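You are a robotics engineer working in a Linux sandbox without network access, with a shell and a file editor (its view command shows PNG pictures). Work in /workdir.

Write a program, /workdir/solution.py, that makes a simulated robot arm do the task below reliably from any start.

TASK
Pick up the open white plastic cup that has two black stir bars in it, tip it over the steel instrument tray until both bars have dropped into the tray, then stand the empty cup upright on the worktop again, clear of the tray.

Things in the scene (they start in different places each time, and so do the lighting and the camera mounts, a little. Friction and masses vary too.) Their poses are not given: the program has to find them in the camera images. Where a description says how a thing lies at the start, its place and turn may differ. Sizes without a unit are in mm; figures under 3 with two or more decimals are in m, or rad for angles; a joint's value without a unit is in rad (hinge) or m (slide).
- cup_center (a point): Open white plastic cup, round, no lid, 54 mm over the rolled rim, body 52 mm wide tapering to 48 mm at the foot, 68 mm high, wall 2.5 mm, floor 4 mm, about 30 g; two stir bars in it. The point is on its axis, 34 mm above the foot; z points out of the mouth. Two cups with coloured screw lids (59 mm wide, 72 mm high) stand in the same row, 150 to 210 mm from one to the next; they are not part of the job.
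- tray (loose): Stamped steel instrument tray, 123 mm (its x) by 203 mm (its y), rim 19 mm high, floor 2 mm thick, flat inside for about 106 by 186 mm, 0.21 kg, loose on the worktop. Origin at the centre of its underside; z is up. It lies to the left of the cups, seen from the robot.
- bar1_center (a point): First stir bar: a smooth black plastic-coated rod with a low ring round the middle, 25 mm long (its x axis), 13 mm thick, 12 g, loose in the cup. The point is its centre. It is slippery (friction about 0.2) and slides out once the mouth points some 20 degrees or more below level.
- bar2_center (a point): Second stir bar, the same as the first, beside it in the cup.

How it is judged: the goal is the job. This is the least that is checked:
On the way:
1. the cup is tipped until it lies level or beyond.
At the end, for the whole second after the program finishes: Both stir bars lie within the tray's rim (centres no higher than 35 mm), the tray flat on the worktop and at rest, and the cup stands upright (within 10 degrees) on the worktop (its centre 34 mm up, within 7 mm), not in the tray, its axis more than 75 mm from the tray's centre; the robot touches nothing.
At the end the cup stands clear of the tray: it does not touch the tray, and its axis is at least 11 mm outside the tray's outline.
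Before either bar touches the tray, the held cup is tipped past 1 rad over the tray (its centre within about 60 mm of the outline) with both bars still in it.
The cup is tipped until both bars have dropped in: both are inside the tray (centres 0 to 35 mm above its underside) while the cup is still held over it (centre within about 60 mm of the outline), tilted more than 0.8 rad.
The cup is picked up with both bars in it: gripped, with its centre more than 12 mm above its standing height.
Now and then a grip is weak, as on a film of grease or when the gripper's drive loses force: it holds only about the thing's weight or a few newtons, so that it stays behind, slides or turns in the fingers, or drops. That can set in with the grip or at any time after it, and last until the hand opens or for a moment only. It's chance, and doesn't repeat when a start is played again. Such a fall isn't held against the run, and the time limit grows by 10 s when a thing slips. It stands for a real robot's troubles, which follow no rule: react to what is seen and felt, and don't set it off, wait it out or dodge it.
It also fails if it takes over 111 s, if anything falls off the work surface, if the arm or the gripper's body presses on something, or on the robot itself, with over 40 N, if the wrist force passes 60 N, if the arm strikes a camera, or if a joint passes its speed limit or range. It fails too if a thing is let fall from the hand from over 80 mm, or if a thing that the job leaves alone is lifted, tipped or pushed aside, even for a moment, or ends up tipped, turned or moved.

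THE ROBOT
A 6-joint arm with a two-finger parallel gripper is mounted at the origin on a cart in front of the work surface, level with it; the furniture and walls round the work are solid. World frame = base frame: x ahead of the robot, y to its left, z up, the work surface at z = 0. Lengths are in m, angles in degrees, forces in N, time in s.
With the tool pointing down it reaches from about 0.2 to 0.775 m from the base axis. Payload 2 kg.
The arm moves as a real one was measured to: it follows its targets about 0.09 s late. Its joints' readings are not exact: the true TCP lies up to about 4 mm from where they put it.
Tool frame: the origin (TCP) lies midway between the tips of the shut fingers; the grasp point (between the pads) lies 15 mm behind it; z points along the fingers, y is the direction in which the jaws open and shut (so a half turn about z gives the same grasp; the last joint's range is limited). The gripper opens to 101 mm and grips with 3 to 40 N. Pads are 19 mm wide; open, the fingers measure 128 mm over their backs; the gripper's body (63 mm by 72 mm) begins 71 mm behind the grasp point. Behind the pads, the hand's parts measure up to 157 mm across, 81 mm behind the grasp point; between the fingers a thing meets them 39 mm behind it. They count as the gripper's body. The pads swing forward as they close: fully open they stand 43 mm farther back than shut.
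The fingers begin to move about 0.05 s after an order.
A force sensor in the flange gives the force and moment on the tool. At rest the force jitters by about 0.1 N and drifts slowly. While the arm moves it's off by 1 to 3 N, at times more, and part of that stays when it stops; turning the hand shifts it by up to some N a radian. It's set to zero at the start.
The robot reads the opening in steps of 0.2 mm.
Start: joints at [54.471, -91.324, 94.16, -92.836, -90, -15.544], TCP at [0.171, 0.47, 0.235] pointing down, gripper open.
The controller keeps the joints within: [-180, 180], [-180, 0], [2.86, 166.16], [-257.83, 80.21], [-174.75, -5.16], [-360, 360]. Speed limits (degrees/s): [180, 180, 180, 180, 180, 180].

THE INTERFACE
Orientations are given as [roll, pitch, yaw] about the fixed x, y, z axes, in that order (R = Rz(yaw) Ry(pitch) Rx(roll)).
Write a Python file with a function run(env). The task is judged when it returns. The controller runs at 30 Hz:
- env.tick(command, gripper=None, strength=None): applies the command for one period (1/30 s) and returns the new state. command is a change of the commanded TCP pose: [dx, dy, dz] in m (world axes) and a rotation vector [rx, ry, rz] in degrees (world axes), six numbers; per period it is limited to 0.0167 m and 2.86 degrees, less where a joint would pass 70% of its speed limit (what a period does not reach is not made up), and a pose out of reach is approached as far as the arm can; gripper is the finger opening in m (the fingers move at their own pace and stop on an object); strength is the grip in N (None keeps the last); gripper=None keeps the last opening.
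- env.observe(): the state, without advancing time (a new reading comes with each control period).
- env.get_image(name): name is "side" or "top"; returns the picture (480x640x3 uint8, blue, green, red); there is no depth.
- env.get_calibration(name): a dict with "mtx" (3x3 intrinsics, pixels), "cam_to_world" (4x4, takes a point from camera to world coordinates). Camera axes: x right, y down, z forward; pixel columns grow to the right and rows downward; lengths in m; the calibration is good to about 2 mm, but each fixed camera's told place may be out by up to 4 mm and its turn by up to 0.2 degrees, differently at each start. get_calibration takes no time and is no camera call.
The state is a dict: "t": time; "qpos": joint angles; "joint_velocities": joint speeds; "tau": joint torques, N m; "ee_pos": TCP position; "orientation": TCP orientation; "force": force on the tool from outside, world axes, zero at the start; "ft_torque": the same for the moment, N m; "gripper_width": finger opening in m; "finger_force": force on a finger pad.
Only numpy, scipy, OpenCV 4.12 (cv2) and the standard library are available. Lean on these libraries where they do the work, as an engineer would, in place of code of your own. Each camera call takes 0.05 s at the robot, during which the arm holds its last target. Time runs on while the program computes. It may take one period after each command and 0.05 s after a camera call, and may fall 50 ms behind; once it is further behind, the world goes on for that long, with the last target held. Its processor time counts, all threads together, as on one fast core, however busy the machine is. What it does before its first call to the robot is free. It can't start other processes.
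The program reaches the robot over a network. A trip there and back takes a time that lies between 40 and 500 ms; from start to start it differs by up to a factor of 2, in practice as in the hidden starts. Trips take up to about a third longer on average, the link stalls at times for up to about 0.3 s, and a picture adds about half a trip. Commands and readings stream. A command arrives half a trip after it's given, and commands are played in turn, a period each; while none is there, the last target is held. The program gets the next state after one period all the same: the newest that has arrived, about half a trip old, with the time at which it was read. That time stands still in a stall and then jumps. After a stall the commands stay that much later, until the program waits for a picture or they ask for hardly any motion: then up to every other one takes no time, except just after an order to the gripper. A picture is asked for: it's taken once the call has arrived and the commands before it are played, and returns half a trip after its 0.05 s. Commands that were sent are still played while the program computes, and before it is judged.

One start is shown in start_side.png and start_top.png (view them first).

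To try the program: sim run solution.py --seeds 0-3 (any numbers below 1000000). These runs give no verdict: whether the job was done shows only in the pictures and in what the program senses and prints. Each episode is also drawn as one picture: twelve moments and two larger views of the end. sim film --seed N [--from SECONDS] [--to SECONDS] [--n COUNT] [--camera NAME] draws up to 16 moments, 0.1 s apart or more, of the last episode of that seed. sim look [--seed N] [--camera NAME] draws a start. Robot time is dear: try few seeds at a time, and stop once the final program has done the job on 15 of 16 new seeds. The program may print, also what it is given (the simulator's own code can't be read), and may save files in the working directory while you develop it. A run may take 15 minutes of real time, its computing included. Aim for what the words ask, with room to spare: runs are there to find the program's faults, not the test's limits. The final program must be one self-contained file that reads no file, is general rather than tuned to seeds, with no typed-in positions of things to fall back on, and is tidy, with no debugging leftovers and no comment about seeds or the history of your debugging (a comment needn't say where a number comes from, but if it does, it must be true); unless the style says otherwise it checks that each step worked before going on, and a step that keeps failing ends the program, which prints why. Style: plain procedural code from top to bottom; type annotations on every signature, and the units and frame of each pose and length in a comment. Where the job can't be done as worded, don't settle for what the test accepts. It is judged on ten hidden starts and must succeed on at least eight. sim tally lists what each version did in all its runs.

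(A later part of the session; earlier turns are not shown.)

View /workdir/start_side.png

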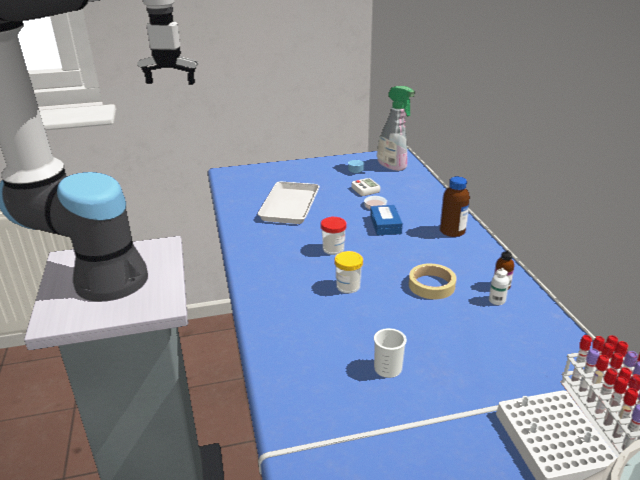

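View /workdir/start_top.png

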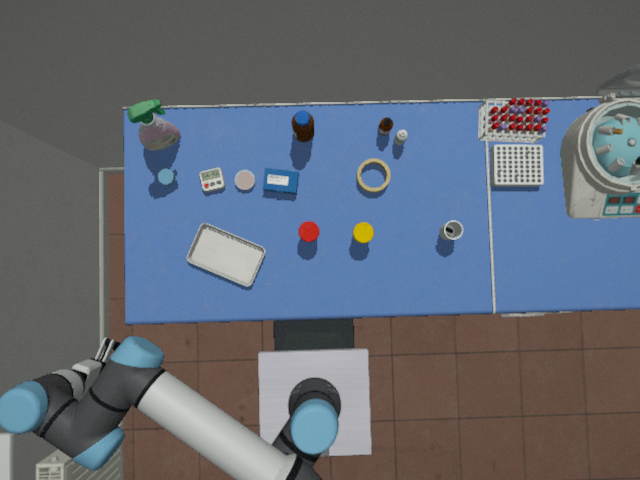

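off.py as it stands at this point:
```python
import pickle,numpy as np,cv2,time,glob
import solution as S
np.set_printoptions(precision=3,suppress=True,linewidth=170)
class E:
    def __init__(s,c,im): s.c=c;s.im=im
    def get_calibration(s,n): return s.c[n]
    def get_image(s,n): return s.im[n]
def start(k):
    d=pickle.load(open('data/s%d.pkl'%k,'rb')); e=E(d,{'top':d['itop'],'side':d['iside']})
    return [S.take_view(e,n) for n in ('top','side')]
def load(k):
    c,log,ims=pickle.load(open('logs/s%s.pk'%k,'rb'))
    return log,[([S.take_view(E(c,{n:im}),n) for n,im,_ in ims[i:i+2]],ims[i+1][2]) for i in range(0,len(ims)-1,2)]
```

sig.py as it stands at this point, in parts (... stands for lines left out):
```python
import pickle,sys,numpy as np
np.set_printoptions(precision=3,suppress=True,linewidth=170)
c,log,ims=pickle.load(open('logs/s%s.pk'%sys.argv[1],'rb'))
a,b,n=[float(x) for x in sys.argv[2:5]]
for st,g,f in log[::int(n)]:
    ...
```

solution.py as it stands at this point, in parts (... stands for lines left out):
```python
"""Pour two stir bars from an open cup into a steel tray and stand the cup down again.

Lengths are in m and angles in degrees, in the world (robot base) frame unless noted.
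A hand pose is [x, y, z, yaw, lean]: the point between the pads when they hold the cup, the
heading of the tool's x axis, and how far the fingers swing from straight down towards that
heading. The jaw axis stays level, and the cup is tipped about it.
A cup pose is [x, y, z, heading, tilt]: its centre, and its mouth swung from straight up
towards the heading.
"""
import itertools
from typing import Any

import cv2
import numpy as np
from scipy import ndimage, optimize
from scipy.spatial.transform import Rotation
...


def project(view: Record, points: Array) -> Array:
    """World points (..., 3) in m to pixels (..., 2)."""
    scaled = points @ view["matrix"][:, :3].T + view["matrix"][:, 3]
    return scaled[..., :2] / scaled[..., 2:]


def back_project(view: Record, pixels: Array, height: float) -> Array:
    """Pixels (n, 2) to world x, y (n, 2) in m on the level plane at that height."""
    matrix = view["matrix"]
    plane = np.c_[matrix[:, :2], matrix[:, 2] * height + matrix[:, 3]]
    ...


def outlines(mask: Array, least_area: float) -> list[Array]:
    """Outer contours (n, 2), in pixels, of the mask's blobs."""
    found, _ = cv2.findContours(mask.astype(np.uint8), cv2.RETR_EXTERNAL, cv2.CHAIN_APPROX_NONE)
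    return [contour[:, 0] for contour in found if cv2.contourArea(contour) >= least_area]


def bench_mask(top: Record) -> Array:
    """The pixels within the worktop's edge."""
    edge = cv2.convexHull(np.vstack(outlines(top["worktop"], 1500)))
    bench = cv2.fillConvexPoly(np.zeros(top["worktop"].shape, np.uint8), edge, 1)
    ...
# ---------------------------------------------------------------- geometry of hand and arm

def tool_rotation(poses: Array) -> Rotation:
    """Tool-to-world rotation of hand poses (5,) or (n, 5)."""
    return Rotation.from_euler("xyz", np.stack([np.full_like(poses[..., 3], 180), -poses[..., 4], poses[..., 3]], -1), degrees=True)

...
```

```bash
cd /workdir; cat > solution.py <<'E'
"""Pour two stir bars from an open cup into a steel tray and stand the cup down again.

The hand grips the cup from the side, leaning, and tips it about the level jaw axis. Each round
starts with a look from the home pose and does what is still to do, so that a cup which has
slipped or dropped is found and picked up again.

Lengths are in m and angles in degrees, in the world (robot base) frame unless noted.
Hand pose [x, y, z, yaw, lean]: the point between the pads when they hold the cup, the heading of
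    the tool's x axis, and how far the fingers swing from straight down towards that heading.
Cup pose [x, y, z, heading, tilt]: its centre, and how far its mouth swings from straight up
    towards the heading.
Tray pose [x, y, heading]: its centre and the heading of its long side.
Steps that can go wrong return what went wrong as text, or "" when they worked.
"""
import itertools
from collections.abc import Callable
from typing import Any

import cv2
import numpy as np
from scipy import ndimage, optimize
from scipy.spatial.transform import Rotation

Array = np.ndarray
Record = dict[str, Any]

# Sizes of the things, m.
CUP_HEIGHT, CUP_RIM_RADIUS, CUP_FOOT_RADIUS, CUP_WIDTH = 0.068, 0.027, 0.024, 0.051
JAR_HEIGHT, JAR_RADIUS = 0.072, 0.0295  # the lidded cups
TRAY_HALF = np.array([0.1015, 0.0615])  # half length, half width
TRAY_RIM = 0.019
BAR_LENGTH, BAR_THICKNESS = 0.025, 0.013

# Link lengths of the arm (those of a UR5e) and sizes of the hand, m.
SHOULDER_HEIGHT, UPPER_ARM, FOREARM = 0.1625, 0.425, 0.3922
WRIST_1, WRIST_2, WRIST_3, TOOL_LENGTH = 0.1333, 0.0997, 0.0996, 0.2334
PAD_SETBACK = 0.022  # from the TCP back to the pads' centre, at the cup's width
WIDE_OPENING, NARROW_OPENING = 0.084, 0.07
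GRIP_ABOVE_CENTRE = 0.008  # along the cup's axis
GRIP_HEIGHT = CUP_HEIGHT / 2 + GRIP_ABOVE_CENTRE  # above the cup's foot

# Obstacle grid: its first corner and its step in m, and its size in cells.
GRID_ORIGIN, GRID_STEP, GRID_SHAPE = np.array([0.15, -0.85, 0.0]), 0.006, (125, 250, 45)

UP = np.array([0.0, 0.0, 1.0, 0.0, 0.0])  # 1 m up, as a change of pose
HOVER_HEIGHT = GRIP_HEIGHT + 0.05  # of the pads while the cup is carried, m
TRAVEL_HEIGHT = 0.19  # of the pads of the empty hand, m
POUR_HEIGHT = 0.024  # of the cup's lowest point while it is tipped, m
SAFE_GAP = 0.025  # more clearance than this earns a plan nothing, m
POUR_TILT, LYING_TILT, MOST_LEAN = 124.0, 87.5, 72.0  # degrees
GRIP_FORCE, PLACE_FORCE = 25.0, 6.0  # N
RATE = 30.0  # Hz
ROUNDS = 5
LAST_START = 95.0  # no round is begun later than this, s


# ---------------------------------------------------------------- cameras

def take_view(env: Any, name: str) -> Record:
    """A picture with its projection, its brightness (worktop = 1) and its pixels classed by colour."""
    calibration = env.get_calibration(name)
    image = env.get_image(name)
    hue, saturation, _ = cv2.split(cv2.cvtColor(cv2.GaussianBlur(image, (3, 3), 0.5), cv2.COLOR_BGR2HSV).astype(np.float32))
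    value = image.max(2).astype(np.float32)
    blue = (np.abs(hue - 109) < 10) & (saturation > 70)
    hue = np.abs(hue - np.median(hue[blue]))
    saturation /= np.median(saturation[blue])
    black = np.percentile(value, 0.3)
    value = (value - black) / (np.median(value[blue]) - black)
    to_world = np.asarray(calibration["cam_to_world"])
    return {
        "image": image,
        "value": value,
        "eye": to_world[:3, 3],
        "matrix": calibration["mtx"] @ np.linalg.inv(to_world)[:3],
        "worktop": (hue < 5) & (saturation > 0.6) & (saturation < 1.3),
        "grey": (saturation < 0.55) | (value < 0.15),
        "vivid": (hue > 30) & (saturation > 0.65) & (value > 0.3),
    }


def look(env: Any, side_shift: Array) -> list[Record]:
    """The top and the side view, the latter's projection shifted by side_shift pixels."""
    return [take_view(env, "top"), shifted(take_view(env, "side"), side_shift)]


def shifted(view: Record, shift: Array) -> Record:
    """The view with everything projected shift (2,) pixels further on."""
    return view | {"matrix": view["matrix"] + np.outer([*shift, 0], view["matrix"][2])}


def project(view: Record, points: Array) -> Array:
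    """World points (..., 3) in m to pixels (..., 2)."""
    scaled = points @ view["matrix"][:, :3].T + view["matrix"][:, 3]
    return scaled[..., :2] / scaled[..., 2:]


def back_project(view: Record, pixels: Array, height: float) -> Array:
    """Pixels (n, 2) to world x, y (n, 2) in m on the level plane at that height."""
    matrix = view["matrix"]
    plane = np.c_[matrix[:, :2], matrix[:, 2] * height + matrix[:, 3]]
    return cv2.perspectiveTransform(np.asarray(pixels, float).reshape(-1, 1, 2), np.linalg.inv(plane))[:, 0]


def pixels_per_metre(view: Record, points: Array) -> Array:
    """The picture's scale at world points (..., 3)."""
    focal_length = np.linalg.norm(np.cross(view["matrix"][0, :3], view["matrix"][2, :3]))
    return focal_length / (points @ view["matrix"][2, :3] + view["matrix"][2, 3])


def mask_at(view: Record, mask: Array, points: Array, outside: bool) -> Array:
    """The mask's values where world points (..., 3) appear in the view."""
    columns, rows = np.moveaxis(project(view, points), -1, 0)
    return ndimage.map_coordinates(mask, [rows, columns], order=0, cval=outside)


def outlines(mask: Array, least_area: float) -> list[Array]:
    """Outer contours (n, 2), in pixels, of the mask's blobs."""
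    found, _ = cv2.findContours(mask.astype(np.uint8), cv2.RETR_EXTERNAL, cv2.CHAIN_APPROX_NONE)
    return [contour[:, 0] for contour in found if cv2.contourArea(contour) >= least_area]


def hull_mask(view: Record, pixels: Array) -> Array:
    """The picture's pixels within the convex hull of pixels (n, 2)."""
    hull = cv2.convexHull(np.round(pixels).astype(np.int32))
    return cv2.fillConvexPoly(np.zeros(view["value"].shape, np.uint8), hull, 1) > 0


def bench_mask(top: Record) -> Array:
    """The pixels within the worktop's edge."""
    return ndimage.minimum_filter(hull_mask(top, np.vstack(outlines(top["worktop"], 1500))), 7)


def disc(size: int) -> Array:
    """A round kernel, size pixels across."""
    return cv2.getStructuringElement(cv2.MORPH_ELLIPSE, (size, size))


# ---------------------------------------------------------------- tray, bars and obstacles

def direction(heading: Array | float, tilt: Array | float = 90.0) -> Array:
    """World unit vectors (..., 3), swung by tilt from straight up towards the heading."""
    heading, tilt = np.broadcast_arrays(np.radians(heading), np.radians(tilt))
    return np.stack([np.sin(tilt) * np.cos(heading), np.sin(tilt) * np.sin(heading), np.cos(tilt)], -1)


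def tray_axes(tray: Array) -> Array:
    """World x, y of the unit vectors along the tray's long and short side, as rows."""
    return direction(tray[2] + np.array([0, 90]))[:, :2]


def tray_gap(tray: Array, points: Array) -> Array:
    """Distance in m from world points (..., 2) to the tray's outline, negative within it."""
    local = np.abs((points - tray[:2]) @ tray_axes(tray).T) - TRAY_HALF
    return np.linalg.norm(np.maximum(local, 0), axis=-1) + np.minimum(local.max(-1), 0)


def tray_mask(view: Record, tray: Array) -> Array:
    """The pixels within the tray's rim."""
    corners = tray[:2] + (np.array([[1, 1], [1, -1], [-1, -1], [-1, 1]]) * TRAY_HALF) @ tray_axes(tray)
    return hull_mask(view, project(view, np.c_[corners, np.full(4, TRAY_RIM)]))


def find_tray(top: Record) -> Array | None:
    """The pose of the grey rectangle that has the tray's size."""
    mask = cv2.morphologyEx((top["grey"] & bench_mask(top)).astype(np.uint8), cv2.MORPH_OPEN, disc(25))
    best, least_error = None, 0.03
    for contour in outlines(mask, 1500):
        centre, size, heading = cv2.minAreaRect(back_project(top, contour, TRAY_RIM).astype(np.float32))
        error = np.abs(np.sort(size)[::-1] - 2 * TRAY_HALF).sum()
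        if error < least_error:
            best, least_error = np.array([*centre, heading + 90 * (size[1] > size[0])]), error
    return best


def find_jars(top: Record) -> list[Array]:
    """World x, y in m of the cups with coloured lids."""
    jars = []
    for contour in outlines(top["vivid"] & bench_mask(top), 150):
        rim = back_project(top, contour, JAR_HEIGHT).astype(np.float32)
        centre, radius = cv2.minEnclosingCircle(rim)
        if abs(radius - JAR_RADIUS) < 0.005 and cv2.contourArea(rim) > 0.75 * np.pi * radius ** 2:
            jars.append(np.array(centre))
    return jars


def count_bars(top: Record, region: Array, bar_value: float) -> int:
    """How many bars the small dark blobs within the region (a pixel mask) amount to."""
    surround = cv2.morphologyEx(top["value"], cv2.MORPH_CLOSE, disc(13))
    dark = region & (top["value"] - bar_value < np.minimum(0.4 * (surround - bar_value), 0.25)) & (surround > bar_value + 0.15)
    labels, _ = ndimage.label(dark)
    one_bar = 0.8 * BAR_LENGTH * BAR_THICKNESS * pixels_per_metre(top, top["eye"] * [1, 1, 0]) ** 2
    shares = np.bincount(labels.ravel())[1:] / one_bar
    return int((shares > 0.3).sum() + (shares > 1.45).sum())


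def map_obstacles(views: list[Record], tray: Array, cup: Array) -> Array:
    """Distance in m from each grid cell to the nearest thing on the worktop other than the cup.

    Unknown things are taken to be as high as both views allow; the tray and jars have known heights.
    """
    top, side = views
    cells = GRID_ORIGIN + GRID_STEP * np.moveaxis(np.indices(GRID_SHAPE), 0, -1)
    ground = cells[:, :, 0, :2]
    top_things, side_things = (
        ndimage.binary_closing(ndimage.binary_opening(~view["worktop"], np.ones((2, 2))), disc(3), border_value=1)
        for view in views)
    filled = mask_at(top, top_things & bench_mask(top), cells, False) & mask_at(side, side_things, cells, True)
    heights = np.cumprod(filled[:, :, 1:], axis=2).sum(2) * GRID_STEP
    heights[np.linalg.norm(ground - cup[:2], axis=-1) < CUP_RIM_RADIUS + 0.012] = 0
    gap = tray_gap(tray, ground)
    heights[gap < 0.008] = 0
    heights[(gap < 0) & (gap > -0.008)] = TRAY_RIM
    for jar in find_jars(top):
        distance = np.linalg.norm(ground - jar, axis=-1)
        heights[distance < JAR_RADIUS + 0.012] = 0
        heights[distance < JAR_RADIUS] = JAR_HEIGHT
    solid = (cells[..., 2] < heights[..., None] + GRID_STEP / 2) & (heights[..., None] > 0)
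    return ndimage.distance_transform_edt(~solid, GRID_STEP) - GRID_STEP / 2


# ---------------------------------------------------------------- the cup in the pictures

def cup_depth(tilt: Array | float, above_centre: float = 0.0) -> Array:
    """How far in m the tilted cup reaches below a point on its axis."""
    sin, cos = np.abs(np.sin(np.radians(tilt))), np.cos(np.radians(tilt))
    return np.maximum((CUP_HEIGHT / 2 + above_centre) * cos + CUP_FOOT_RADIUS * sin,
                      (above_centre - CUP_HEIGHT / 2) * cos + CUP_RIM_RADIUS * sin)


def cup_pixels(view: Record, cups: Array, along: Array, around: Array, share: Array | float = 1.0) -> Array:
    """Pixels (n, k, 2) of k points on each of the cups (n, 5).

    along runs from 0 at the foot to 1 at the rim, around (rad) from the side that faces the
    camera, and share from 0 on the axis to 1 on the wall.
    """
    axis = direction(cups[:, 3], cups[:, 4])
    sideways = np.cross(axis, view["eye"] - cups[:, :3])
    sideways /= np.linalg.norm(sideways, axis=1, keepdims=True)
    radius = share * (CUP_FOOT_RADIUS + along * (CUP_RIM_RADIUS - CUP_FOOT_RADIUS))
    local = np.stack(np.broadcast_arrays(radius * np.cos(around), radius * np.sin(around), (along - 0.5) * CUP_HEIGHT), -1)
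    frames = np.stack([np.cross(sideways, axis), sideways, axis], 1)
    return project(view, cups[:, None, :3] + local @ frames)


def cup_mask(view: Record, cup: Array) -> Array:
    """The pixels that a cup in this pose covers."""
    return hull_mask(view, cup_pixels(view, cup[None], np.repeat([0, 1], 20), np.linspace(0, 4 * np.pi, 40))[0])


def evidence_image(view: Record, edge_weight: Array, area_weight: Array) -> Array:
    """Per pixel: the edge's strength as a vector at twice its normal's angle, and the vote for 'cup'."""
    logarithm = cv2.GaussianBlur(np.log(view["image"].astype(np.float32) + 15), (0, 0), 0.7)
    dx, dy = (cv2.Sobel(logarithm, -1, *order, scale=1 / 8) for order in ((1, 0), (0, 1)))
    xx, xy, yy = (dx * dx).mean(2), (dx * dy).mean(2), (dy * dy).mean(2)
    weight = edge_weight / (xx + yy + 0.04 ** 2)
    return np.dstack([(xx - yy) * weight, 2 * xy * weight, np.where(view["worktop"], -2, area_weight)]).astype(np.float32)


def cup_scores(view: Record, evidence: Array, cups: Array) -> Array:
    """How well each of the cup poses (n, 5) explains the view's edges and pale area; about 1 if good."""
    def read(pixels: Array) -> Array:
        return cv2.remap(evidence, pixels.astype(np.float32), None, cv2.INTER_LINEAR)

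    def edge_score(along: Array, around: Array, share: float = 1.0) -> Array:
        pixels = cup_pixels(view, cups, along, around, share)
        found = read((pixels[:, 1:] + pixels[:, :-1]) / 2)
        du, dv = np.moveaxis(np.diff(pixels, axis=1), -1, 0)
        length = np.hypot(du, dv) + 1e-6
        return ((found[..., 0] * (dv * dv - du * du) - found[..., 1] * 2 * du * dv) / length - 0.15 * length).sum(1)

    sight = view["eye"] - cups[:, :3]
    facing = (direction(cups[:, 3], cups[:, 4]) * sight).sum(1) / np.linalg.norm(sight, axis=1)
    aslant, mouth_shows = np.sqrt(1 - facing ** 2), facing > 0
    near, length = np.linspace(-np.pi / 2, np.pi / 2, 11), np.linspace(0, 1, 8)
    rim_near, rim_far, foot_near, foot_far = (edge_score(np.array(end), near + turn) for end in (1, 0) for turn in (0, np.pi))
    apart, open_end = np.minimum(aslant / 0.2, 1), np.minimum(np.abs(facing) / 0.25, 1)
    inner_rim = edge_score(np.array(1), np.linspace(0, 2 * np.pi, 19), 0.82)
    edges = np.where(mouth_shows, rim_far + apart * foot_near + open_end * (rim_near + 0.4 * inner_rim),
                     foot_far + apart * rim_near + open_end * foot_near)
    edges += edge_score(length, near[0]) + edge_score(length, near[-1])

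    along, across = (grid.ravel() for grid in np.meshgrid(np.linspace(0.08, 0.92, 6), np.linspace(-0.8, 0.8, 5)))
    wall = read(cup_pixels(view, cups, along, np.arcsin(across)))[..., 2].mean(1)
    spiral = np.arange(20) + 0.5
    rim, foot = (read(cup_pixels(view, cups, np.array(end), 2.4 * spiral, 0.95 * np.sqrt(spiral / 20)))[..., 2].mean(1) for end in (1, 0))
    area = wall * aslant + np.where(mouth_shows, 0.66 * rim, 0.52 * foot) * np.abs(facing)
    return 0.7 * edges / (0.25 * pixels_per_metre(view, cups[:, :3])) + 0.5 * area


def maximise(score: Callable[[Array], Array], low: Array, high: Array, population: int) -> tuple[float, Array]:
    """The best score and its parameters within bounds; score takes (n, k) parameters."""
    result = optimize.differential_evolution(
        lambda trials: -score(trials.T), optimize.Bounds(low, high), popsize=population, maxiter=22, tol=0,
        polish=False, vectorized=True, updating="deferred", rng=0)
    return -result.fun, result.x


def find_full_cup(views: list[Record]) -> tuple[Array, Array] | None:
    """The pose of the standing cup with bars in it, and the pixel shift that makes the side view agree."""
    top, side = views
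    grey = (top["grey"] & bench_mask(top)).astype(np.float32)
    size = 2 * int(CUP_RIM_RADIUS * pixels_per_metre(top, top["eye"] * [1, 1, 0])) + 1
    inner, ring = disc(size), disc(size + 10) - np.pad(disc(size + 4), 3)
    roundness = cv2.filter2D(grey, -1, inner / inner.sum()) - cv2.filter2D(grey, -1, ring / ring.sum())
    peaks = np.argwhere((roundness == ndimage.maximum_filter(roundness, size)) & (roundness > 0.6))[:, ::-1]
    top_evidence, side_evidence = (evidence_image(view, 1.0, view["grey"]) for view in views)
    best, best_score = None, 1.0
    for place in back_project(top, peaks, CUP_HEIGHT) if len(peaks) else []:
        guess, reach = np.array([*place, CUP_HEIGHT / 2, 0, 0]), np.array([0.01, 0.01, 0, 0, 0])
        top_score, cup = maximise(lambda cups: cup_scores(top, top_evidence, cups), guess - reach, guess + reach, 8)
        reach = np.array([0.016, 0, 0.014, 0, 0])
        side_score, seen = maximise(lambda cups: cup_scores(side, side_evidence, cups), cup - reach, cup + reach, 15)
        darkest, lightest = np.percentile(top["value"][cup_mask(top, cup)], [3, 90])
        if darkest < 0.5 * lightest and top_score + side_score > best_score:
            best, best_score = (cup, project(side, seen[:3]) - project(side, cup[:3])), top_score + side_score
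    return best


def changed_mask(view: Record, first: Record) -> Array:
    """The pixels that differ from the first view, or that the cup covered then."""
    now, then = (cv2.GaussianBlur(each["image"].astype(np.float32), (0, 0), 0.8) for each in (view, first))
    return (np.abs(now - then).max(2) > 7) | first["cup"]


def find_resting_cup(views: list[Record], scene: Record, heading: float) -> Array | None:
    """The pose of the cup, standing or lying; heading is where its mouth last pointed."""
    evidence = []
    for view, first in zip(views, scene["views"]):
        changed = changed_mask(view, first)
        votes = np.where(changed & view["grey"], np.where(first["worktop"] | first["cup"], 1.0, 0.6), -0.4)
        evidence.append(evidence_image(view, ndimage.maximum_filter(changed, 3), votes))

    def resting(trials: Array) -> Array:
        return np.c_[trials[:, :2], cup_depth(trials[:, 3]) + 0.001, trials[:, 2:]]

    def score(trials: Array) -> Array:
        propped = np.minimum(np.abs(trials[:, 3]), np.abs(trials[:, 3] - LYING_TILT))
        as_dropped = np.cos(np.radians(trials[:, 2] - heading)) * np.sin(np.radians(trials[:, 3]))
        return sum(cup_scores(*pair, resting(trials)) for pair in zip(views, evidence)) - 0.004 * propped + 0.06 * as_dropped

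    new = ndimage.binary_opening((evidence[0][..., 2] > 0) & bench_mask(scene["views"][0]), np.ones((3, 3)))
    pixels = 2 * np.argwhere(new[::2, ::2])[:, ::-1]
    if len(pixels) == 0:
        return None
    places = back_project(views[0], pixels[::1 + len(pixels) // 500], CUP_HEIGHT / 2)
    fits, reach = [], np.array([0.01, 0.01, 25, 22])
    for attitude in [(0, 0), (90, 0), *((turn, LYING_TILT) for turn in range(0, 360, 20))]:
        trials = np.c_[places, np.tile(attitude, (len(places), 1))]
        scores = score(trials)
        fits.append((scores.max(), trials[scores.argmax()]))
    guesses = fits[:2] + sorted(fits[2:], key=lambda fit: -fit[0])[:4]
    best_score, best = max((maximise(score, guess - reach, guess + reach, 12) for _, guess in guesses), key=lambda fit: fit[0])
    scene["score"] = best_score
    return resting(best[None])[0] if best_score > 0.7 else None


def measure_slip(views: list[Record], scene: Record, hand: Array) -> tuple[float, float]:
    """For a cup that should hang upright in this hand pose: its tilt towards the hand's yaw, and
    its centre's height in m above where it should be."""
    frame, (wrist, _) = tool_rotation(hand).as_matrix(), arm_points(hand[None])
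    spheres = hand_spheres(CUP_WIDTH)[4:]
    centres = np.vstack([hand[:3] + spheres[:, :3] @ frame.T, densify(list(wrist[0]), 8)])
    radii = np.r_[spheres[:, 3], np.full(len(centres) - len(spheres), 0.065)]
    evidence = []
    for view, first in zip(views, scene["views"]):
        robot = np.zeros(view["value"].shape, np.uint8)
        for pixel, radius in zip(project(view, centres), radii * pixels_per_metre(view, centres)):
            cv2.circle(robot, np.round(pixel).astype(int).tolist(), round(radius), 1, -1)
        free = (first["worktop"] | first["cup"]) & (robot == 0)
        evidence.append(evidence_image(view, np.where(free, 1, 0.4 * (robot == 0)), free & view["grey"] & (view["value"] > 0.2)))

    def hanging(trials: Array) -> Array:
        centres = hand[:3] + trials[:, :3] - GRIP_ABOVE_CENTRE * direction(hand[3], trials[:, 3])
        return np.c_[centres, np.full(len(trials), hand[3]), trials[:, 3]]

    def score(trials: Array) -> Array:
        unlikely = 4 * np.linalg.norm(trials[:, :3], axis=1) + 0.0006 * np.abs(trials[:, 3])
        return sum(cup_scores(*pair, hanging(trials)) for pair in zip(views, evidence)) - unlikely

    best_score, best = max((maximise(score, np.array([-0.018, -0.018, -0.035, low]), np.array([0.018, 0.018, 0.012, high]), 20)
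                   for low, high in itertools.pairwise((-130, -75, -25, 25, 75, 130))), key=lambda fit: fit[0])
    scene["score"], scene["fit"] = best_score, hanging(best[None])[0]
    return best[3], best[2]


# ---------------------------------------------------------------- geometry of hand and arm

def tool_rotation(poses: Array) -> Rotation:
    """Tool-to-world rotation of hand poses (5,) or (n, 5)."""
    angles = np.stack([np.full_like(poses[..., 3], 180), -poses[..., 4], poses[..., 3]], -1)
    return Rotation.from_euler("xyz", angles, degrees=True)


def hand_pose(state: Record) -> Array:
    """The hand pose that the robot reports, its yaw between -90 and 270."""
    _, pitch, yaw = state["orientation"]
    pose = np.array([*state["ee_pos"], (yaw + 90) % 360 - 90, -pitch])
    pose[:3] -= PAD_SETBACK * tool_rotation(pose).as_matrix()[:, 2]
    return pose


def hand_spheres(opening: float) -> Array:
    """Spheres [x, y, z, radius] that stand for the hand, pads first; m, tool axes, from the pads' centre."""
    half, back = opening / 2, np.interp(opening, [0, 0.051, 0.08, 0.101], [0, 0.007, 0.021, 0.043])
    one_side = [(half + 0.005, -back - 0.008, 0.011), (half + 0.006, -back - 0.024, 0.012),
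                (half + 0.018, -back - 0.042, 0.016), (half / 2 + 0.026, -back / 2 - 0.072, 0.018),
                (0.015, -0.1, 0.026), (0.016, -0.125, 0.033), (0.016, -0.155, 0.035)]
    spheres = [(0, sign * y, z, radius) for y, z, radius in one_side for sign in (-1, 1)]
    spheres += [(0, 0, z, 0.05) for z in (-0.2, -0.24, -0.28)]
    return np.array(spheres) + [0, 0, PAD_SETBACK, 0]


def loaded_spheres(opening: float, upright_lean: float) -> Array:
    """The hand's spheres and those of a cup in it that is upright when the hand has that lean."""
    axis = tool_rotation(np.array([0.0, 0, 0, 0, upright_lean])).as_matrix()[2]
    along = np.array([-0.009, 0.012]) - GRIP_ABOVE_CENTRE
    return np.vstack([hand_spheres(opening), np.c_[along[:, None] * axis, [0.027, 0.03]]])


def arm_points(poses: Array) -> tuple[Array, Array]:
    """World positions (n, 4, 3) of elbow, forearm end and two wrist joints for hand poses (n, 5),
    and whether the arm reaches each pose well clear of its base and of its joint limits."""
    fingers = direction(poses[:, 3], 180 - poses[:, 4])
    wrist_2 = poses[:, :3] - (TOOL_LENGTH + WRIST_3 - PAD_SETBACK) * fingers
    radius = np.maximum(np.linalg.norm(wrist_2[:, :2], axis=1), WRIST_1)
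    base = np.degrees(np.arctan2(wrist_2[:, 1], wrist_2[:, 0]) - np.arcsin(WRIST_1 / radius))
    ahead, across = direction(base), direction(base + 90)
    link = np.cross(fingers, across)
    bend = np.linalg.norm(link, axis=1)
    wrist_1 = wrist_2 - WRIST_2 * link / bend[:, None]
    out, rise = (wrist_1 * ahead).sum(1), wrist_1[:, 2] - SHOULDER_HEIGHT
    span = np.hypot(out, rise)
    at_shoulder = np.arccos(np.clip((UPPER_ARM ** 2 + span ** 2 - FOREARM ** 2) / (2 * UPPER_ARM * span), -1, 1))
    elbow = [0, 0, SHOULDER_HEIGHT] + UPPER_ARM * direction(base, np.degrees(np.arctan2(out, rise) - at_shoulder))
    at_ease = (out > 0.21) & (span < 0.78) & (bend > 0.3)
    return np.stack([elbow, wrist_1 - WRIST_1 * across, wrist_1, wrist_2], 1), at_ease


def clearance(obstacles: Array, poses: Array, spheres: Array) -> Array:
    """For each hand pose (n, 5), the least gap in m from the spheres and the wrist to the things,
    the worktop (not counted for the pads and the cup, which work close to it) and the forearm."""
    joints, at_ease = arm_points(poses)
    hand = poses[:, None, :3] + spheres[:, :3] @ tool_rotation(poses).inv().as_matrix()
    centres, radii = np.concatenate([hand, joints[:, 1:]], 1), np.r_[spheres[:, 3], [0.07] * 3]
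    cells = np.moveaxis((centres - GRID_ORIGIN) / GRID_STEP, -1, 0)
    to_things = ndimage.map_coordinates(obstacles, cells, order=1, cval=1.0) - radii
    to_worktop = (centres[..., 2] - radii)[:, np.r_[np.linalg.norm(spheres[:, :3:2], axis=1) > 0.025, [True] * 3]]
    forearm = np.linspace(joints[:, 0], joints[:, 1], 7, axis=1)[:, 2:]
    to_forearm = np.linalg.norm(hand[:, :, None] - forearm[:, None], axis=-1).min(2) - spheres[:, 3] - 0.055
    return np.where(at_ease, np.hstack([to_things, to_worktop, to_forearm]).min(1), -1.0)


def densify(path: list[Array], count: int) -> Array:
    """That many points on each straight leg of the path."""
    return np.vstack([np.linspace(start, end, count) for start, end in itertools.pairwise(path)])


def path_gaps(obstacles: Array, paths: list[list[Array]], spheres: Array, count: int) -> Array:
    """The least clearance in m along each of some paths of equally many hand poses."""
    legs = np.array(paths)
    poses = np.linspace(legs[:, :-1], legs[:, 1:], count, axis=2).reshape(-1, 5)
    return clearance(obstacles, poses, spheres).reshape(len(paths), -1).min(1)


def at_height(pose: Array, height: float) -> Array:
    """The pose moved straight up or down to that height."""
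    return pose + (height - pose[2]) * UP


# ---------------------------------------------------------------- planning

def plan_pour(scene: Record, yaw: float, upright_lean: float) -> tuple[float, list[Array]]:
    """Clearance and hand poses for tipping the cup, its mouth low over the middle of the tray and
    its heading along the tray's length if there is room, starting from a hand with that yaw."""
    tray, sign = scene["tray"], np.sign(upright_lean)
    yaws, tilts = np.arange(0, 181, 10), np.linspace(0, POUR_TILT, 11)
    heights = POUR_HEIGHT + cup_depth(tilts, GRIP_ABOVE_CENTRE) + 0.012 * (tilts < 60)
    paths = [[np.array([*(tray[:2] - 0.028 * sign * direction(each)[:2]), height, each, upright_lean - sign * tilt])
              for tilt, height in zip(tilts, heights)] for each in yaws]
    gaps = path_gaps(scene["obstacles"], paths, hand_spheres(CUP_WIDTH), 2)
    lengthwise = np.abs(direction(yaws) @ direction(tray[2]))
    best = np.argmax(np.minimum(gaps, 0.018) + 0.015 * lengthwise - 0.00003 * np.abs(yaws - yaw))
    return gaps[best], paths[best]


def plan_grasp(scene: Record, cup: Array) -> Record | None:
    """The roomiest grasp: its hand pose, its opening and the lean at which the cup will be upright."""
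    in_tray, standing = tray_gap(scene["tray"], cup[:2]) < 0.01, abs(cup[4]) < 30
    opening = WIDE_OPENING if standing and not in_tray else NARROW_OPENING
    point = cup[:3] + GRIP_ABOVE_CENTRE * direction(cup[3], cup[4])
    if standing:
        leans = [lean for lean in (-55, -48, 48, 55) if plan_pour(scene, 90, lean)[0] > 0.005]
        options = [(np.array([*point, yaw, lean]), lean) for yaw in range(10, 171, 10) for lean in leans]
    else:
        sign = 1 if cup[3] % 360 < 180 else -1
        options = [(np.array([*point, cup[3] % 180, sign * (lean - cup[4])]) + 0.007 * UP, sign * lean) for lean in (55, 63, 70)]
    if not options:
        return None
    poses, leans = (np.array(column) for column in zip(*options))
    gaps = np.minimum(*(path_gaps(scene["obstacles"], [[pose, at_height(pose, TRAVEL_HEIGHT)] for pose in poses], hand_spheres(width), 8)
                        for width in (opening, CUP_WIDTH)))
    best = np.argmax(np.minimum(gaps, SAFE_GAP) - 0.0004 * np.abs(np.abs(leans) - 55) - 0.0001 * np.abs(poses[:, 3] - 90))
    if gaps[best] < (-0.01 if in_tray else 0.002):
        return None
    return {"pose": poses[best], "opening": opening, "upright_lean": float(leans[best]), "gap": gaps[best]}


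def plan_route(scene: Record, start: Array, goal: Array, spheres: Array, heights: tuple[float, ...]) -> list[Array]:
    """Hand poses from above start to above goal, as low and straight as room allows; none if blocked."""
    paths, costs = [], []
    detours = (0, -0.05, 0.05, -0.1, 0.1, -0.15, 0.15)  # along x, m
    for height, first, second in itertools.product(heights, detours, detours):
        a, b = at_height(start, max(height, start[2])), at_height(goal, max(height, goal[2]))
        bends = [a + share * (b - a) + [detour, 0, 0, 0, 0] for share, detour in ((0.15, first), (0.75, second))]
        paths.append([a, *bends, b])
        costs.append(0.2 * height + 0.01 * (abs(first) + abs(second)))
    gaps = path_gaps(scene["obstacles"], paths, spheres, 12)
    best = np.argmax(np.minimum(gaps, SAFE_GAP) - costs)
    return paths[best] if gaps[best] > 0.003 else []


def plan_spot(scene: Record, hand: Array, upright_lean: float) -> Array | None:
    """The hand pose for standing the cup on free worktop near the hand, clear of tray and edge."""
    steps = np.arange(-0.24, 0.25, 0.03)
    places = hand[:2] + np.array(list(itertools.product(steps, steps)))
    top = scene["views"][0]
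    well_within = ndimage.minimum_filter(bench_mask(top), 37)
    places = places[mask_at(top, well_within, np.pad(places, ((0, 0), (0, 1))), False) & (tray_gap(scene["tray"], places) > 0.06)]
    poses = np.array([[*place, GRIP_HEIGHT, yaw, upright_lean] for place in places for yaw in (hand[3], 60, 90, 120)])
    gaps = clearance(scene["obstacles"], poses, loaded_spheres(WIDE_OPENING, upright_lean))
    costs = 0.06 * np.linalg.norm(poses[:, :2] - hand[:2], axis=1) + 0.00005 * np.abs(poses[:, 3] - hand[3])
    best = np.argmax(np.minimum(gaps, 0.035) - costs)
    return poses[best] if gaps[best] > 0.005 else None


# ---------------------------------------------------------------- moving

def pause(env: Any, seconds: float, opening: float | None = None, force: float | None = None) -> Record:
    """Hold still, with an order to the gripper if one is given, and return the state."""
    for _ in range(round(seconds * RATE)):
        env.tick(np.zeros(6), opening, force)
    return env.observe()


def holds_cup(state: Record) -> bool:
    """Whether the fingers stand at the cup's width."""
    return abs(state["gripper_width"] - CUP_WIDTH) < 0.007


def grip_trouble(state: Record, least_grip: float | None) -> str:
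    """What is wrong with a grip that should press with least_grip N; None is for an empty hand."""
    if least_grip is None:
        return ""
    if not holds_cup(state):
        return "the cup is not between the fingers"
    return "the grip went weak" if state["finger_force"] < least_grip else ""


def move(env: Any, path: list[Array], speed: float = 0.3, turn_rate: float = 60.0,
         least_grip: float | None = None, most_force: float = 18.0) -> str:
    """Run through hand poses at speed m/s and turn_rate degrees/s, and wait until the arm is there.

    Stops early if the grip fails or the force on the hand changes by more than most_force N.
    """
    if not path:
        return "there is no clear path"
    before = env.observe()
    poses = np.array([hand_pose(before), *path])
    legs = np.diff(poses, axis=0)
    durations = np.maximum(np.linalg.norm(legs[:, :3], axis=1) / speed, np.linalg.norm(legs[:, 3:], axis=1) / turn_rate)
    times = np.r_[0, np.cumsum(durations + 1e-6)]
    ticks = np.linspace(0, times[-1], int(times[-1] * RATE) + 2)
    track = np.stack([np.interp(ticks, times, column) for column in poses.T], 1)
    track = ndimage.uniform_filter1d(np.pad(track, ((4, 4), (0, 0)), "edge"), 9, axis=0, mode="nearest")
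    rotations = tool_rotation(track)
    tcp = track[:, :3] + PAD_SETBACK * rotations.as_matrix()[:, :, 2]
    commands = np.c_[np.diff(tcp, axis=0), (rotations[1:] * rotations[:-1].inv()).as_rotvec(degrees=True)]
    for count, command in enumerate(np.vstack([commands, np.zeros((int(2 * RATE), 6))])):
        state = env.tick(command)
        touched = np.linalg.norm(state["force"] - before["force"]) > most_force
        trouble = "the hand met something" if touched else grip_trouble(state, least_grip)
        if trouble:
            for share in (-1, -1, -1) if touched else (0.8, 0.6, 0.4, 0.2):
                env.tick(share * command)
            pause(env, 0.9)
            return trouble
        error = np.abs(hand_pose(state) - poses[-1])
        if count >= len(commands) and error[:3].max() < 0.0005 and error[3:].max() < 0.2:
            return ""
    return "" if error[:3].max() < 0.004 and error[3:].max() < 2 else "the arm did not get to its goal"


def open_hand(env: Any, opening: float) -> str:
    """Open the fingers to that width in m and wait until they are there."""
    for _ in range(int(3 * RATE)):
        if abs(env.tick(np.zeros(6), opening, GRIP_FORCE)["gripper_width"] - opening) < 0.002:
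            return ""
    return "the fingers did not open"


def close_hand(env: Any) -> str:
    """Close the fingers until they press steadily on the cup."""
    steady = 0
    for _ in range(int(2.2 * RATE)):
        trouble = grip_trouble(env.tick(np.zeros(6), 0.0, GRIP_FORCE), GRIP_FORCE / 2)
        steady = 0 if trouble else steady + 1
        if steady > 0.25 * RATE:
            return ""
    return trouble


# ---------------------------------------------------------------- steps of the job

def survey(env: Any) -> Record | None:
    """Find the tray, the cup and the obstacles, and keep the first views to compare with later."""
    views = look(env, np.zeros(2))
    tray, found = find_tray(views[0]), find_full_cup(views)
    if tray is None or found is None:
        return None
    cup, side_shift = found
    views[1] = shifted(views[1], side_shift)
    for view in views:
        view["cup"] = ndimage.maximum_filter(cup_mask(view, cup), 3)
    return {
        "home": hand_pose(env.observe()), "tray": tray, "cup": cup, "side_shift": side_shift, "views": views,
        "bar_value": np.percentile(views[0]["value"][views[0]["cup"]], 1.5),
        "obstacles": map_obstacles(views, tray, cup),
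    }


def pick_up(env: Any, scene: Record, grasp: Record) -> str:
    """Grip the cup, lift it, bring it upright and check that it has come along."""
    pose, opening, lean = grasp["pose"], grasp["opening"], grasp["upright_lean"]
    in_tray = tray_gap(scene["tray"], pose[:2]) < 0.02
    route = plan_route(scene, hand_pose(env.observe()), pose, hand_spheres(opening), (TRAVEL_HEIGHT,))
    trouble = (open_hand(env, opening) or move(env, route and [*route, pose + 0.055 * UP])
               or move(env, [pose + 0.02 * in_tray * UP], speed=0.08))
    if in_tray and not trouble:
        move(env, [pose], speed=0.02, most_force=4.0)
    if trouble:
        return trouble
    if close_hand(env):
        trouble = open_hand(env, opening) or close_hand(env)
    hover = at_height(pose, HOVER_HEIGHT)
    trouble = trouble or move(env, [hover], speed=0.1, least_grip=GRIP_FORCE / 3)
    if trouble or in_tray or pose[4] != lean:
        return trouble
    tilt, rise = measure_slip(look(env, scene["side_shift"]), scene, hover)
    print("lift", round(tilt), round(rise, 4), round(scene["score"], 2))
    return "the cup slipped in the fingers" if abs(tilt) > 20 or rise < -0.012 else ""


def carry(env: Any, scene: Record, goal: Array, least_grip: float) -> str:
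    """Take the held cup, low and around what is in the way, to above a hand pose that has it upright."""
    route = plan_route(scene, hand_pose(env.observe()), goal, loaded_spheres(CUP_WIDTH, goal[4]), (HOVER_HEIGHT, HOVER_HEIGHT + 0.06))
    return move(env, route and [*route, at_height(goal, HOVER_HEIGHT)], speed=0.2, least_grip=least_grip)


def pour(env: Any, scene: Record, upright_lean: float) -> str:
    """Tip the held cup over the tray, slowly from level on so the bars leave gently, and right it again."""
    gap, path = plan_pour(scene, hand_pose(env.observe())[3], upright_lean)
    if gap < 0.003:
        return "there is no room to tip the cup"
    firm = GRIP_FORCE / 3
    trouble = carry(env, scene, path[0], firm)
    if trouble:
        return trouble
    trouble = (move(env, path[:8], speed=0.1, turn_rate=50, least_grip=firm)
               or move(env, path[8:], speed=0.1, turn_rate=16, least_grip=firm)
               or grip_trouble(pause(env, 1.0), firm))
    if holds_cup(env.observe()):
        back = at_height(path[0], HOVER_HEIGHT)
        righting = move(env, [at_height(hand_pose(env.observe()), HOVER_HEIGHT - 0.01), back], speed=0.1, least_grip=0.0)
        trouble = trouble or righting
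    return trouble


def stand_down(env: Any, scene: Record, upright_lean: float) -> str:
    """Take the held cup to a free spot, make sure it hangs upright, and lower it until it touches."""
    for _ in range(3):
        spot = plan_spot(scene, hand_pose(env.observe()), upright_lean)
        trouble = "there is no free spot for the cup" if spot is None else carry(env, scene, spot, 0.0)
        if trouble:
            return trouble
        tilt, rise = measure_slip(look(env, scene["side_shift"]), scene, at_height(spot, HOVER_HEIGHT))
        print("hover", round(tilt), round(rise, 4), round(scene["score"], 2))
        righted = float(np.clip(upright_lean + tilt, -MOST_LEAN, MOST_LEAN))
        if abs(righted - upright_lean) < 12:
            break
        print(f"The cup has turned {tilt:.0f} degrees in the fingers; righting it.")
        upright_lean = righted
    standing = at_height(spot, cup_depth(tilt, GRIP_ABOVE_CENTRE) - rise)
    pause(env, 1 / RATE, 0.0, PLACE_FORCE)
    trouble = move(env, [standing + 0.012 * UP], speed=0.06, least_grip=0.0, most_force=5.0)
    if not trouble:
        trouble = move(env, [standing - 0.008 * UP], speed=0.012, least_grip=0.0, most_force=3.0)
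    return "" if trouble == "the hand met something" else trouble


def withdraw(env: Any, scene: Record) -> str:
    """Open the hand, lift it off and take it home, out of the cameras' way."""
    state = env.observe()
    pose = hand_pose(state)
    opening = max(state["gripper_width"], NARROW_OPENING)
    route = plan_route(scene, pose, scene["home"], hand_spheres(opening), (TRAVEL_HEIGHT,))
    return open_hand(env, opening) or move(env, [pose + 0.05 * UP], speed=0.12, most_force=40.0) or move(env, route)


def run(env: Any) -> None:
    """Do the job, and print how it ended."""
    scene = survey(env) or survey(env)
    if scene is None:
        print("Stopped: the tray or the cup with the bars is not to be seen.")
        return
    cup, bars_in_tray, heading = scene["cup"], 0, 90.0
    for _ in range(ROUNDS):
        grasp = plan_grasp(scene, cup)
        if grasp is None:
            print("Stopped: there is no room to grip the cup.")
            return
        print(grasp)
        trouble = pick_up(env, scene, grasp)
        if not trouble and bars_in_tray < 2:
            trouble = pour(env, scene, grasp["upright_lean"])
        if trouble:
            print(f"Setback: {trouble}.")
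        if holds_cup(env.observe()):
            trouble = stand_down(env, scene, grasp["upright_lean"])
            if trouble and holds_cup(env.observe()):
                print(f"Stopped, still holding the cup: {trouble}.")
                return
        heading = hand_pose(env.observe())[3] + 180 * (grasp["upright_lean"] < 0)
        trouble = withdraw(env, scene)
        if trouble:
            print(f"Stopped on the way home: {trouble}.")
            return

        views = look(env, scene["side_shift"])
        top, cup = views[0], find_resting_cup(views, scene, heading)
        if cup is None:
            print("Stopped: the cup is not to be seen.")
            return
        tray = find_tray(top)
        if tray is not None:
            scene["tray"] = tray
        bars_in_tray = count_bars(top, tray_mask(top, scene["tray"]) & ~cup_mask(top, cup), scene["bar_value"])
        stands_clear = abs(cup[4]) < 10 and tray_gap(scene["tray"], cup[:2]) > CUP_RIM_RADIUS + 0.005
        print(cup.round(3), round(scene["score"], 2), bars_in_tray)
        if stands_clear and bars_in_tray >= 2:
            print("Done: both bars are in the tray and the cup stands clear of it.")
            return
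        if stands_clear and count_bars(top, cup_mask(top, cup), scene["bar_value"]) == 0:
            print(f"Stopped: the cup looks empty, but only {bars_in_tray} of the bars can be seen in the tray.")
            return
        if env.observe()["t"] > LAST_START:
            break
    print(f"Stopped, out of tries or time: {bars_in_tray} bars in the tray, cup standing clear: {stands_clear}.")
E
cat > t.py <<'E'
from off import *
import sys
class Env:
    def __init__(s,c,ims,st): s.c=c;s.ims=ims;s.st=st
    def get_calibration(s,n): return s.c[n]
    def get_image(s,n): return s.ims[0 if n=='top' else 1][1]
    def observe(s): return s.st
def draw(vs,cup):
    o=[]
    for v in vs:
        u=np.round(S.project(v,cup[:3]))
        a=cv2.resize(cv2.getRectSubPix(v['image'],(61,61),tuple(u)),None,fx=3,fy=3,interpolation=cv2.INTER_CUBIC)
        for e,col in((1,(0,0,255)),(0,(0,255,0))):
            p=S.cup_pixels(v,cup[None],np.array(e),np.linspace(0,6.28,20))[0]
            for q in p: cv2.circle(a,tuple(np.round((q-u+30.5)*3-.5).astype(int).tolist()),1,col,-1)
        o.append(a)
    return np.hstack(o)
rows=[]
for k in sys.argv[1:]:
    c,log,ims=pickle.load(open('logs/s%s.pk'%k,'rb'))
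    env=lambda i:Env(c,ims[2*i:2*i+2],ims[2*i+1][2])
    t=time.process_time();sc=S.survey(env(0));print(k,sc['cup'],sc['side_shift'],'%.2f'%sc['bar_value'],'t %.2f'%(time.process_time()-t),'in cup',S.count_bars(sc['views'][0],S.cup_mask(sc['views'][0],sc['cup']),sc['bar_value']))
    r=[draw(sc['views'],sc['cup'])]
    for i in range(1,len(ims)//2):
        h=S.hand_pose(env(i).observe());vs=S.look(env(i),sc['side_shift']);t=time.process_time()
        if h[2]>.2:
            cup=S.find_resting_cup(vs,sc,hd);top=vs[0]
            print('   rest',cup,'%.2f t %.2f'%(sc['score'],time.process_time()-t),'bars',cup is not None and S.count_bars(top,S.tray_mask(top,sc['tray'])&~S.cup_mask(top,cup),sc['bar_value']),'in cup',cup is not None and S.count_bars(top,S.cup_mask(top,cup),sc['bar_value']))
            if cup is not None:r.append(draw(vs,cup))
        elif S.tray_gap(sc['tray'],h[:2])>0:
            print('   hand',h,np.array(S.measure_slip(vs,sc,h)),'%.2f t %.2f'%(sc['score'],time.process_time()-t));r.append(draw(vs,sc['fit']))
        if i<3: hd=h[3]+180*(h[4]<0)
    rows.append(np.hstack(r[:6]))
w=max(r.shape[1] for r in rows)
cv2.imwrite('m.png',np.vstack([np.pad(r,((0,0),(0,w-r.shape[1]),(0,0))) for r in rows]))
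E
export OMP_NUM_THREADS=1 OPENBLAS_NUM_THREADS=1; python3 t.py 3c 9c 14c 20c 3 4 5 7 8 9 10
```

View /workdir/m.png

```text
3c [ 0.47  -0.441  0.034  0.     0.   ] [-0.535 -0.331] 0.07 t 0.85 in cup 1
   hand [  0.469  -0.441   0.092  90.026 -54.971] [27.307 -0.002] 1.72 t 0.56
   hand [  0.469  -0.441   0.092  90.015 -54.99 ] [-0.998 -0.002] 1.87 t 0.49
   rest [  0.365   0.339   0.036 106.353   2.539] 1.59 t 0.59 bars 0 in cup 1
9c [0.544 0.113 0.034 0.    0.   ] [-4.256  0.382] 0.01 t 0.82 in cup 2
   hand [ 0.544  0.111  0.092 79.994 54.995] [-59.403  -0.005] 0.88 t 0.49
   hand [ 0.543  0.111  0.092 80.001 54.986] [0.139 0.001] 1.00 t 0.48
   rest [ 0.475  0.24   0.027 90.282 87.59 ] 1.17 t 0.58 bars 0 in cup 0
14c [ 0.42  -0.278  0.034  0.     0.   ] [-0.257  2.784] 0.03 t 0.74 in cup 2
   hand [  0.419  -0.278   0.092  90.013 -54.978] [73.596  0.004] 1.96 t 0.49
   hand [  0.419  -0.278   0.092  90.03  -54.977] [-0.226 -0.   ] 2.17 t 0.48
   rest [  0.391   0.36    0.027 305.236  86.31 ] 1.32 t 0.60 bars 2 in cup 0
20c [ 0.473 -0.076  0.034  0.     0.   ] [-0.168  0.338] -0.12 t 0.91 in cup 2
   hand [ 0.474 -0.076  0.092 90.006 55.009] [-67.51   -0.015] 0.97 t 0.51
   hand [ 0.473 -0.076  0.092 90.006 55.   ] [9.565 0.001] 0.89 t 0.51
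   rest [ 0.387  0.175  0.027 83.003 87.693] 0.98 t 0.65 bars 0 in cup 0
3 [ 0.47  -0.441  0.034  0.     0.   ] [-0.535 -0.331] 0.07 t 0.75 in cup 1
   hand [  0.469  -0.441   0.092  90.034 -54.974] [-0.193  0.   ] 1.95 t 0.50
   rest [  0.47   -0.442   0.035 107.508   0.372] 2.32 t 0.63 bars 2 in cup 0
4 [ 0.621 -0.038  0.034  0.     0.   ] [1.064 0.586] 0.08 t 0.76 in cup 2
   hand [ 0.62  -0.037  0.092 89.983 55.004] [3.969 0.002] 0.77 t 0.50
   rest [  0.618  -0.039   0.036 101.827   2.275] 2.02 t 0.61 bars 2 in cup 0
5 [ 0.559 -0.071  0.034  0.     0.   ] [-0.889 -0.963] 0.08 t 0.53 in cup 2
   hand [ 0.559 -0.07   0.152 90.009 55.002] [3.286 0.003] 0.95 t 0.49
   rest [ 0.558 -0.072  0.035 92.815 -0.008] 2.06 t 0.60 bars 2 in cup 0
7 [ 0.585 -0.31   0.034  0.     0.   ] [-2.244  0.144] 0.11 t 0.79 in cup 2
   hand [ 0.586 -0.31   0.152 90.    55.008] [ 1.515 -0.028] 0.88 t 0.49
   rest [ 0.587 -0.31   0.035  3.055 -1.111] 2.18 t 0.60 bars 2 in cup 1
8 [ 0.444 -0.144  0.034  0.     0.   ] [1.13  1.455] 0.07 t 0.98 in cup 2
   hand [ 0.443 -0.143  0.092 80.002 54.998] [ 7.095 -0.002] 0.63 t 0.49
   rest [ 0.445 -0.142  0.035 66.524 -0.445] 2.04 t 0.59 bars 2 in cup 0
9 [0.544 0.113 0.034 0.    0.   ] [-4.256  0.382] 0.01 t 0.79 in cup 2
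   hand [ 0.543  0.111  0.092 80.025 54.98 ] [-0.924  0.002] 0.96 t 0.48
   rest [ 0.552  0.113  0.036 91.641  2.692] 1.90 t 0.59 bars 2 in cup 0
10 [ 0.525 -0.201  0.034  0.     0.   ] [-2.111 -1.629] 0.12 t 0.84 in cup 2
   hand [  0.524  -0.199   0.092 110.042 -54.962] [-1.546 -0.   ] 1.85 t 0.48
   rest [ 0.525 -0.2    0.035 68.531 -0.962] 2.10 t 0.60 bars 2 in cup 0
```

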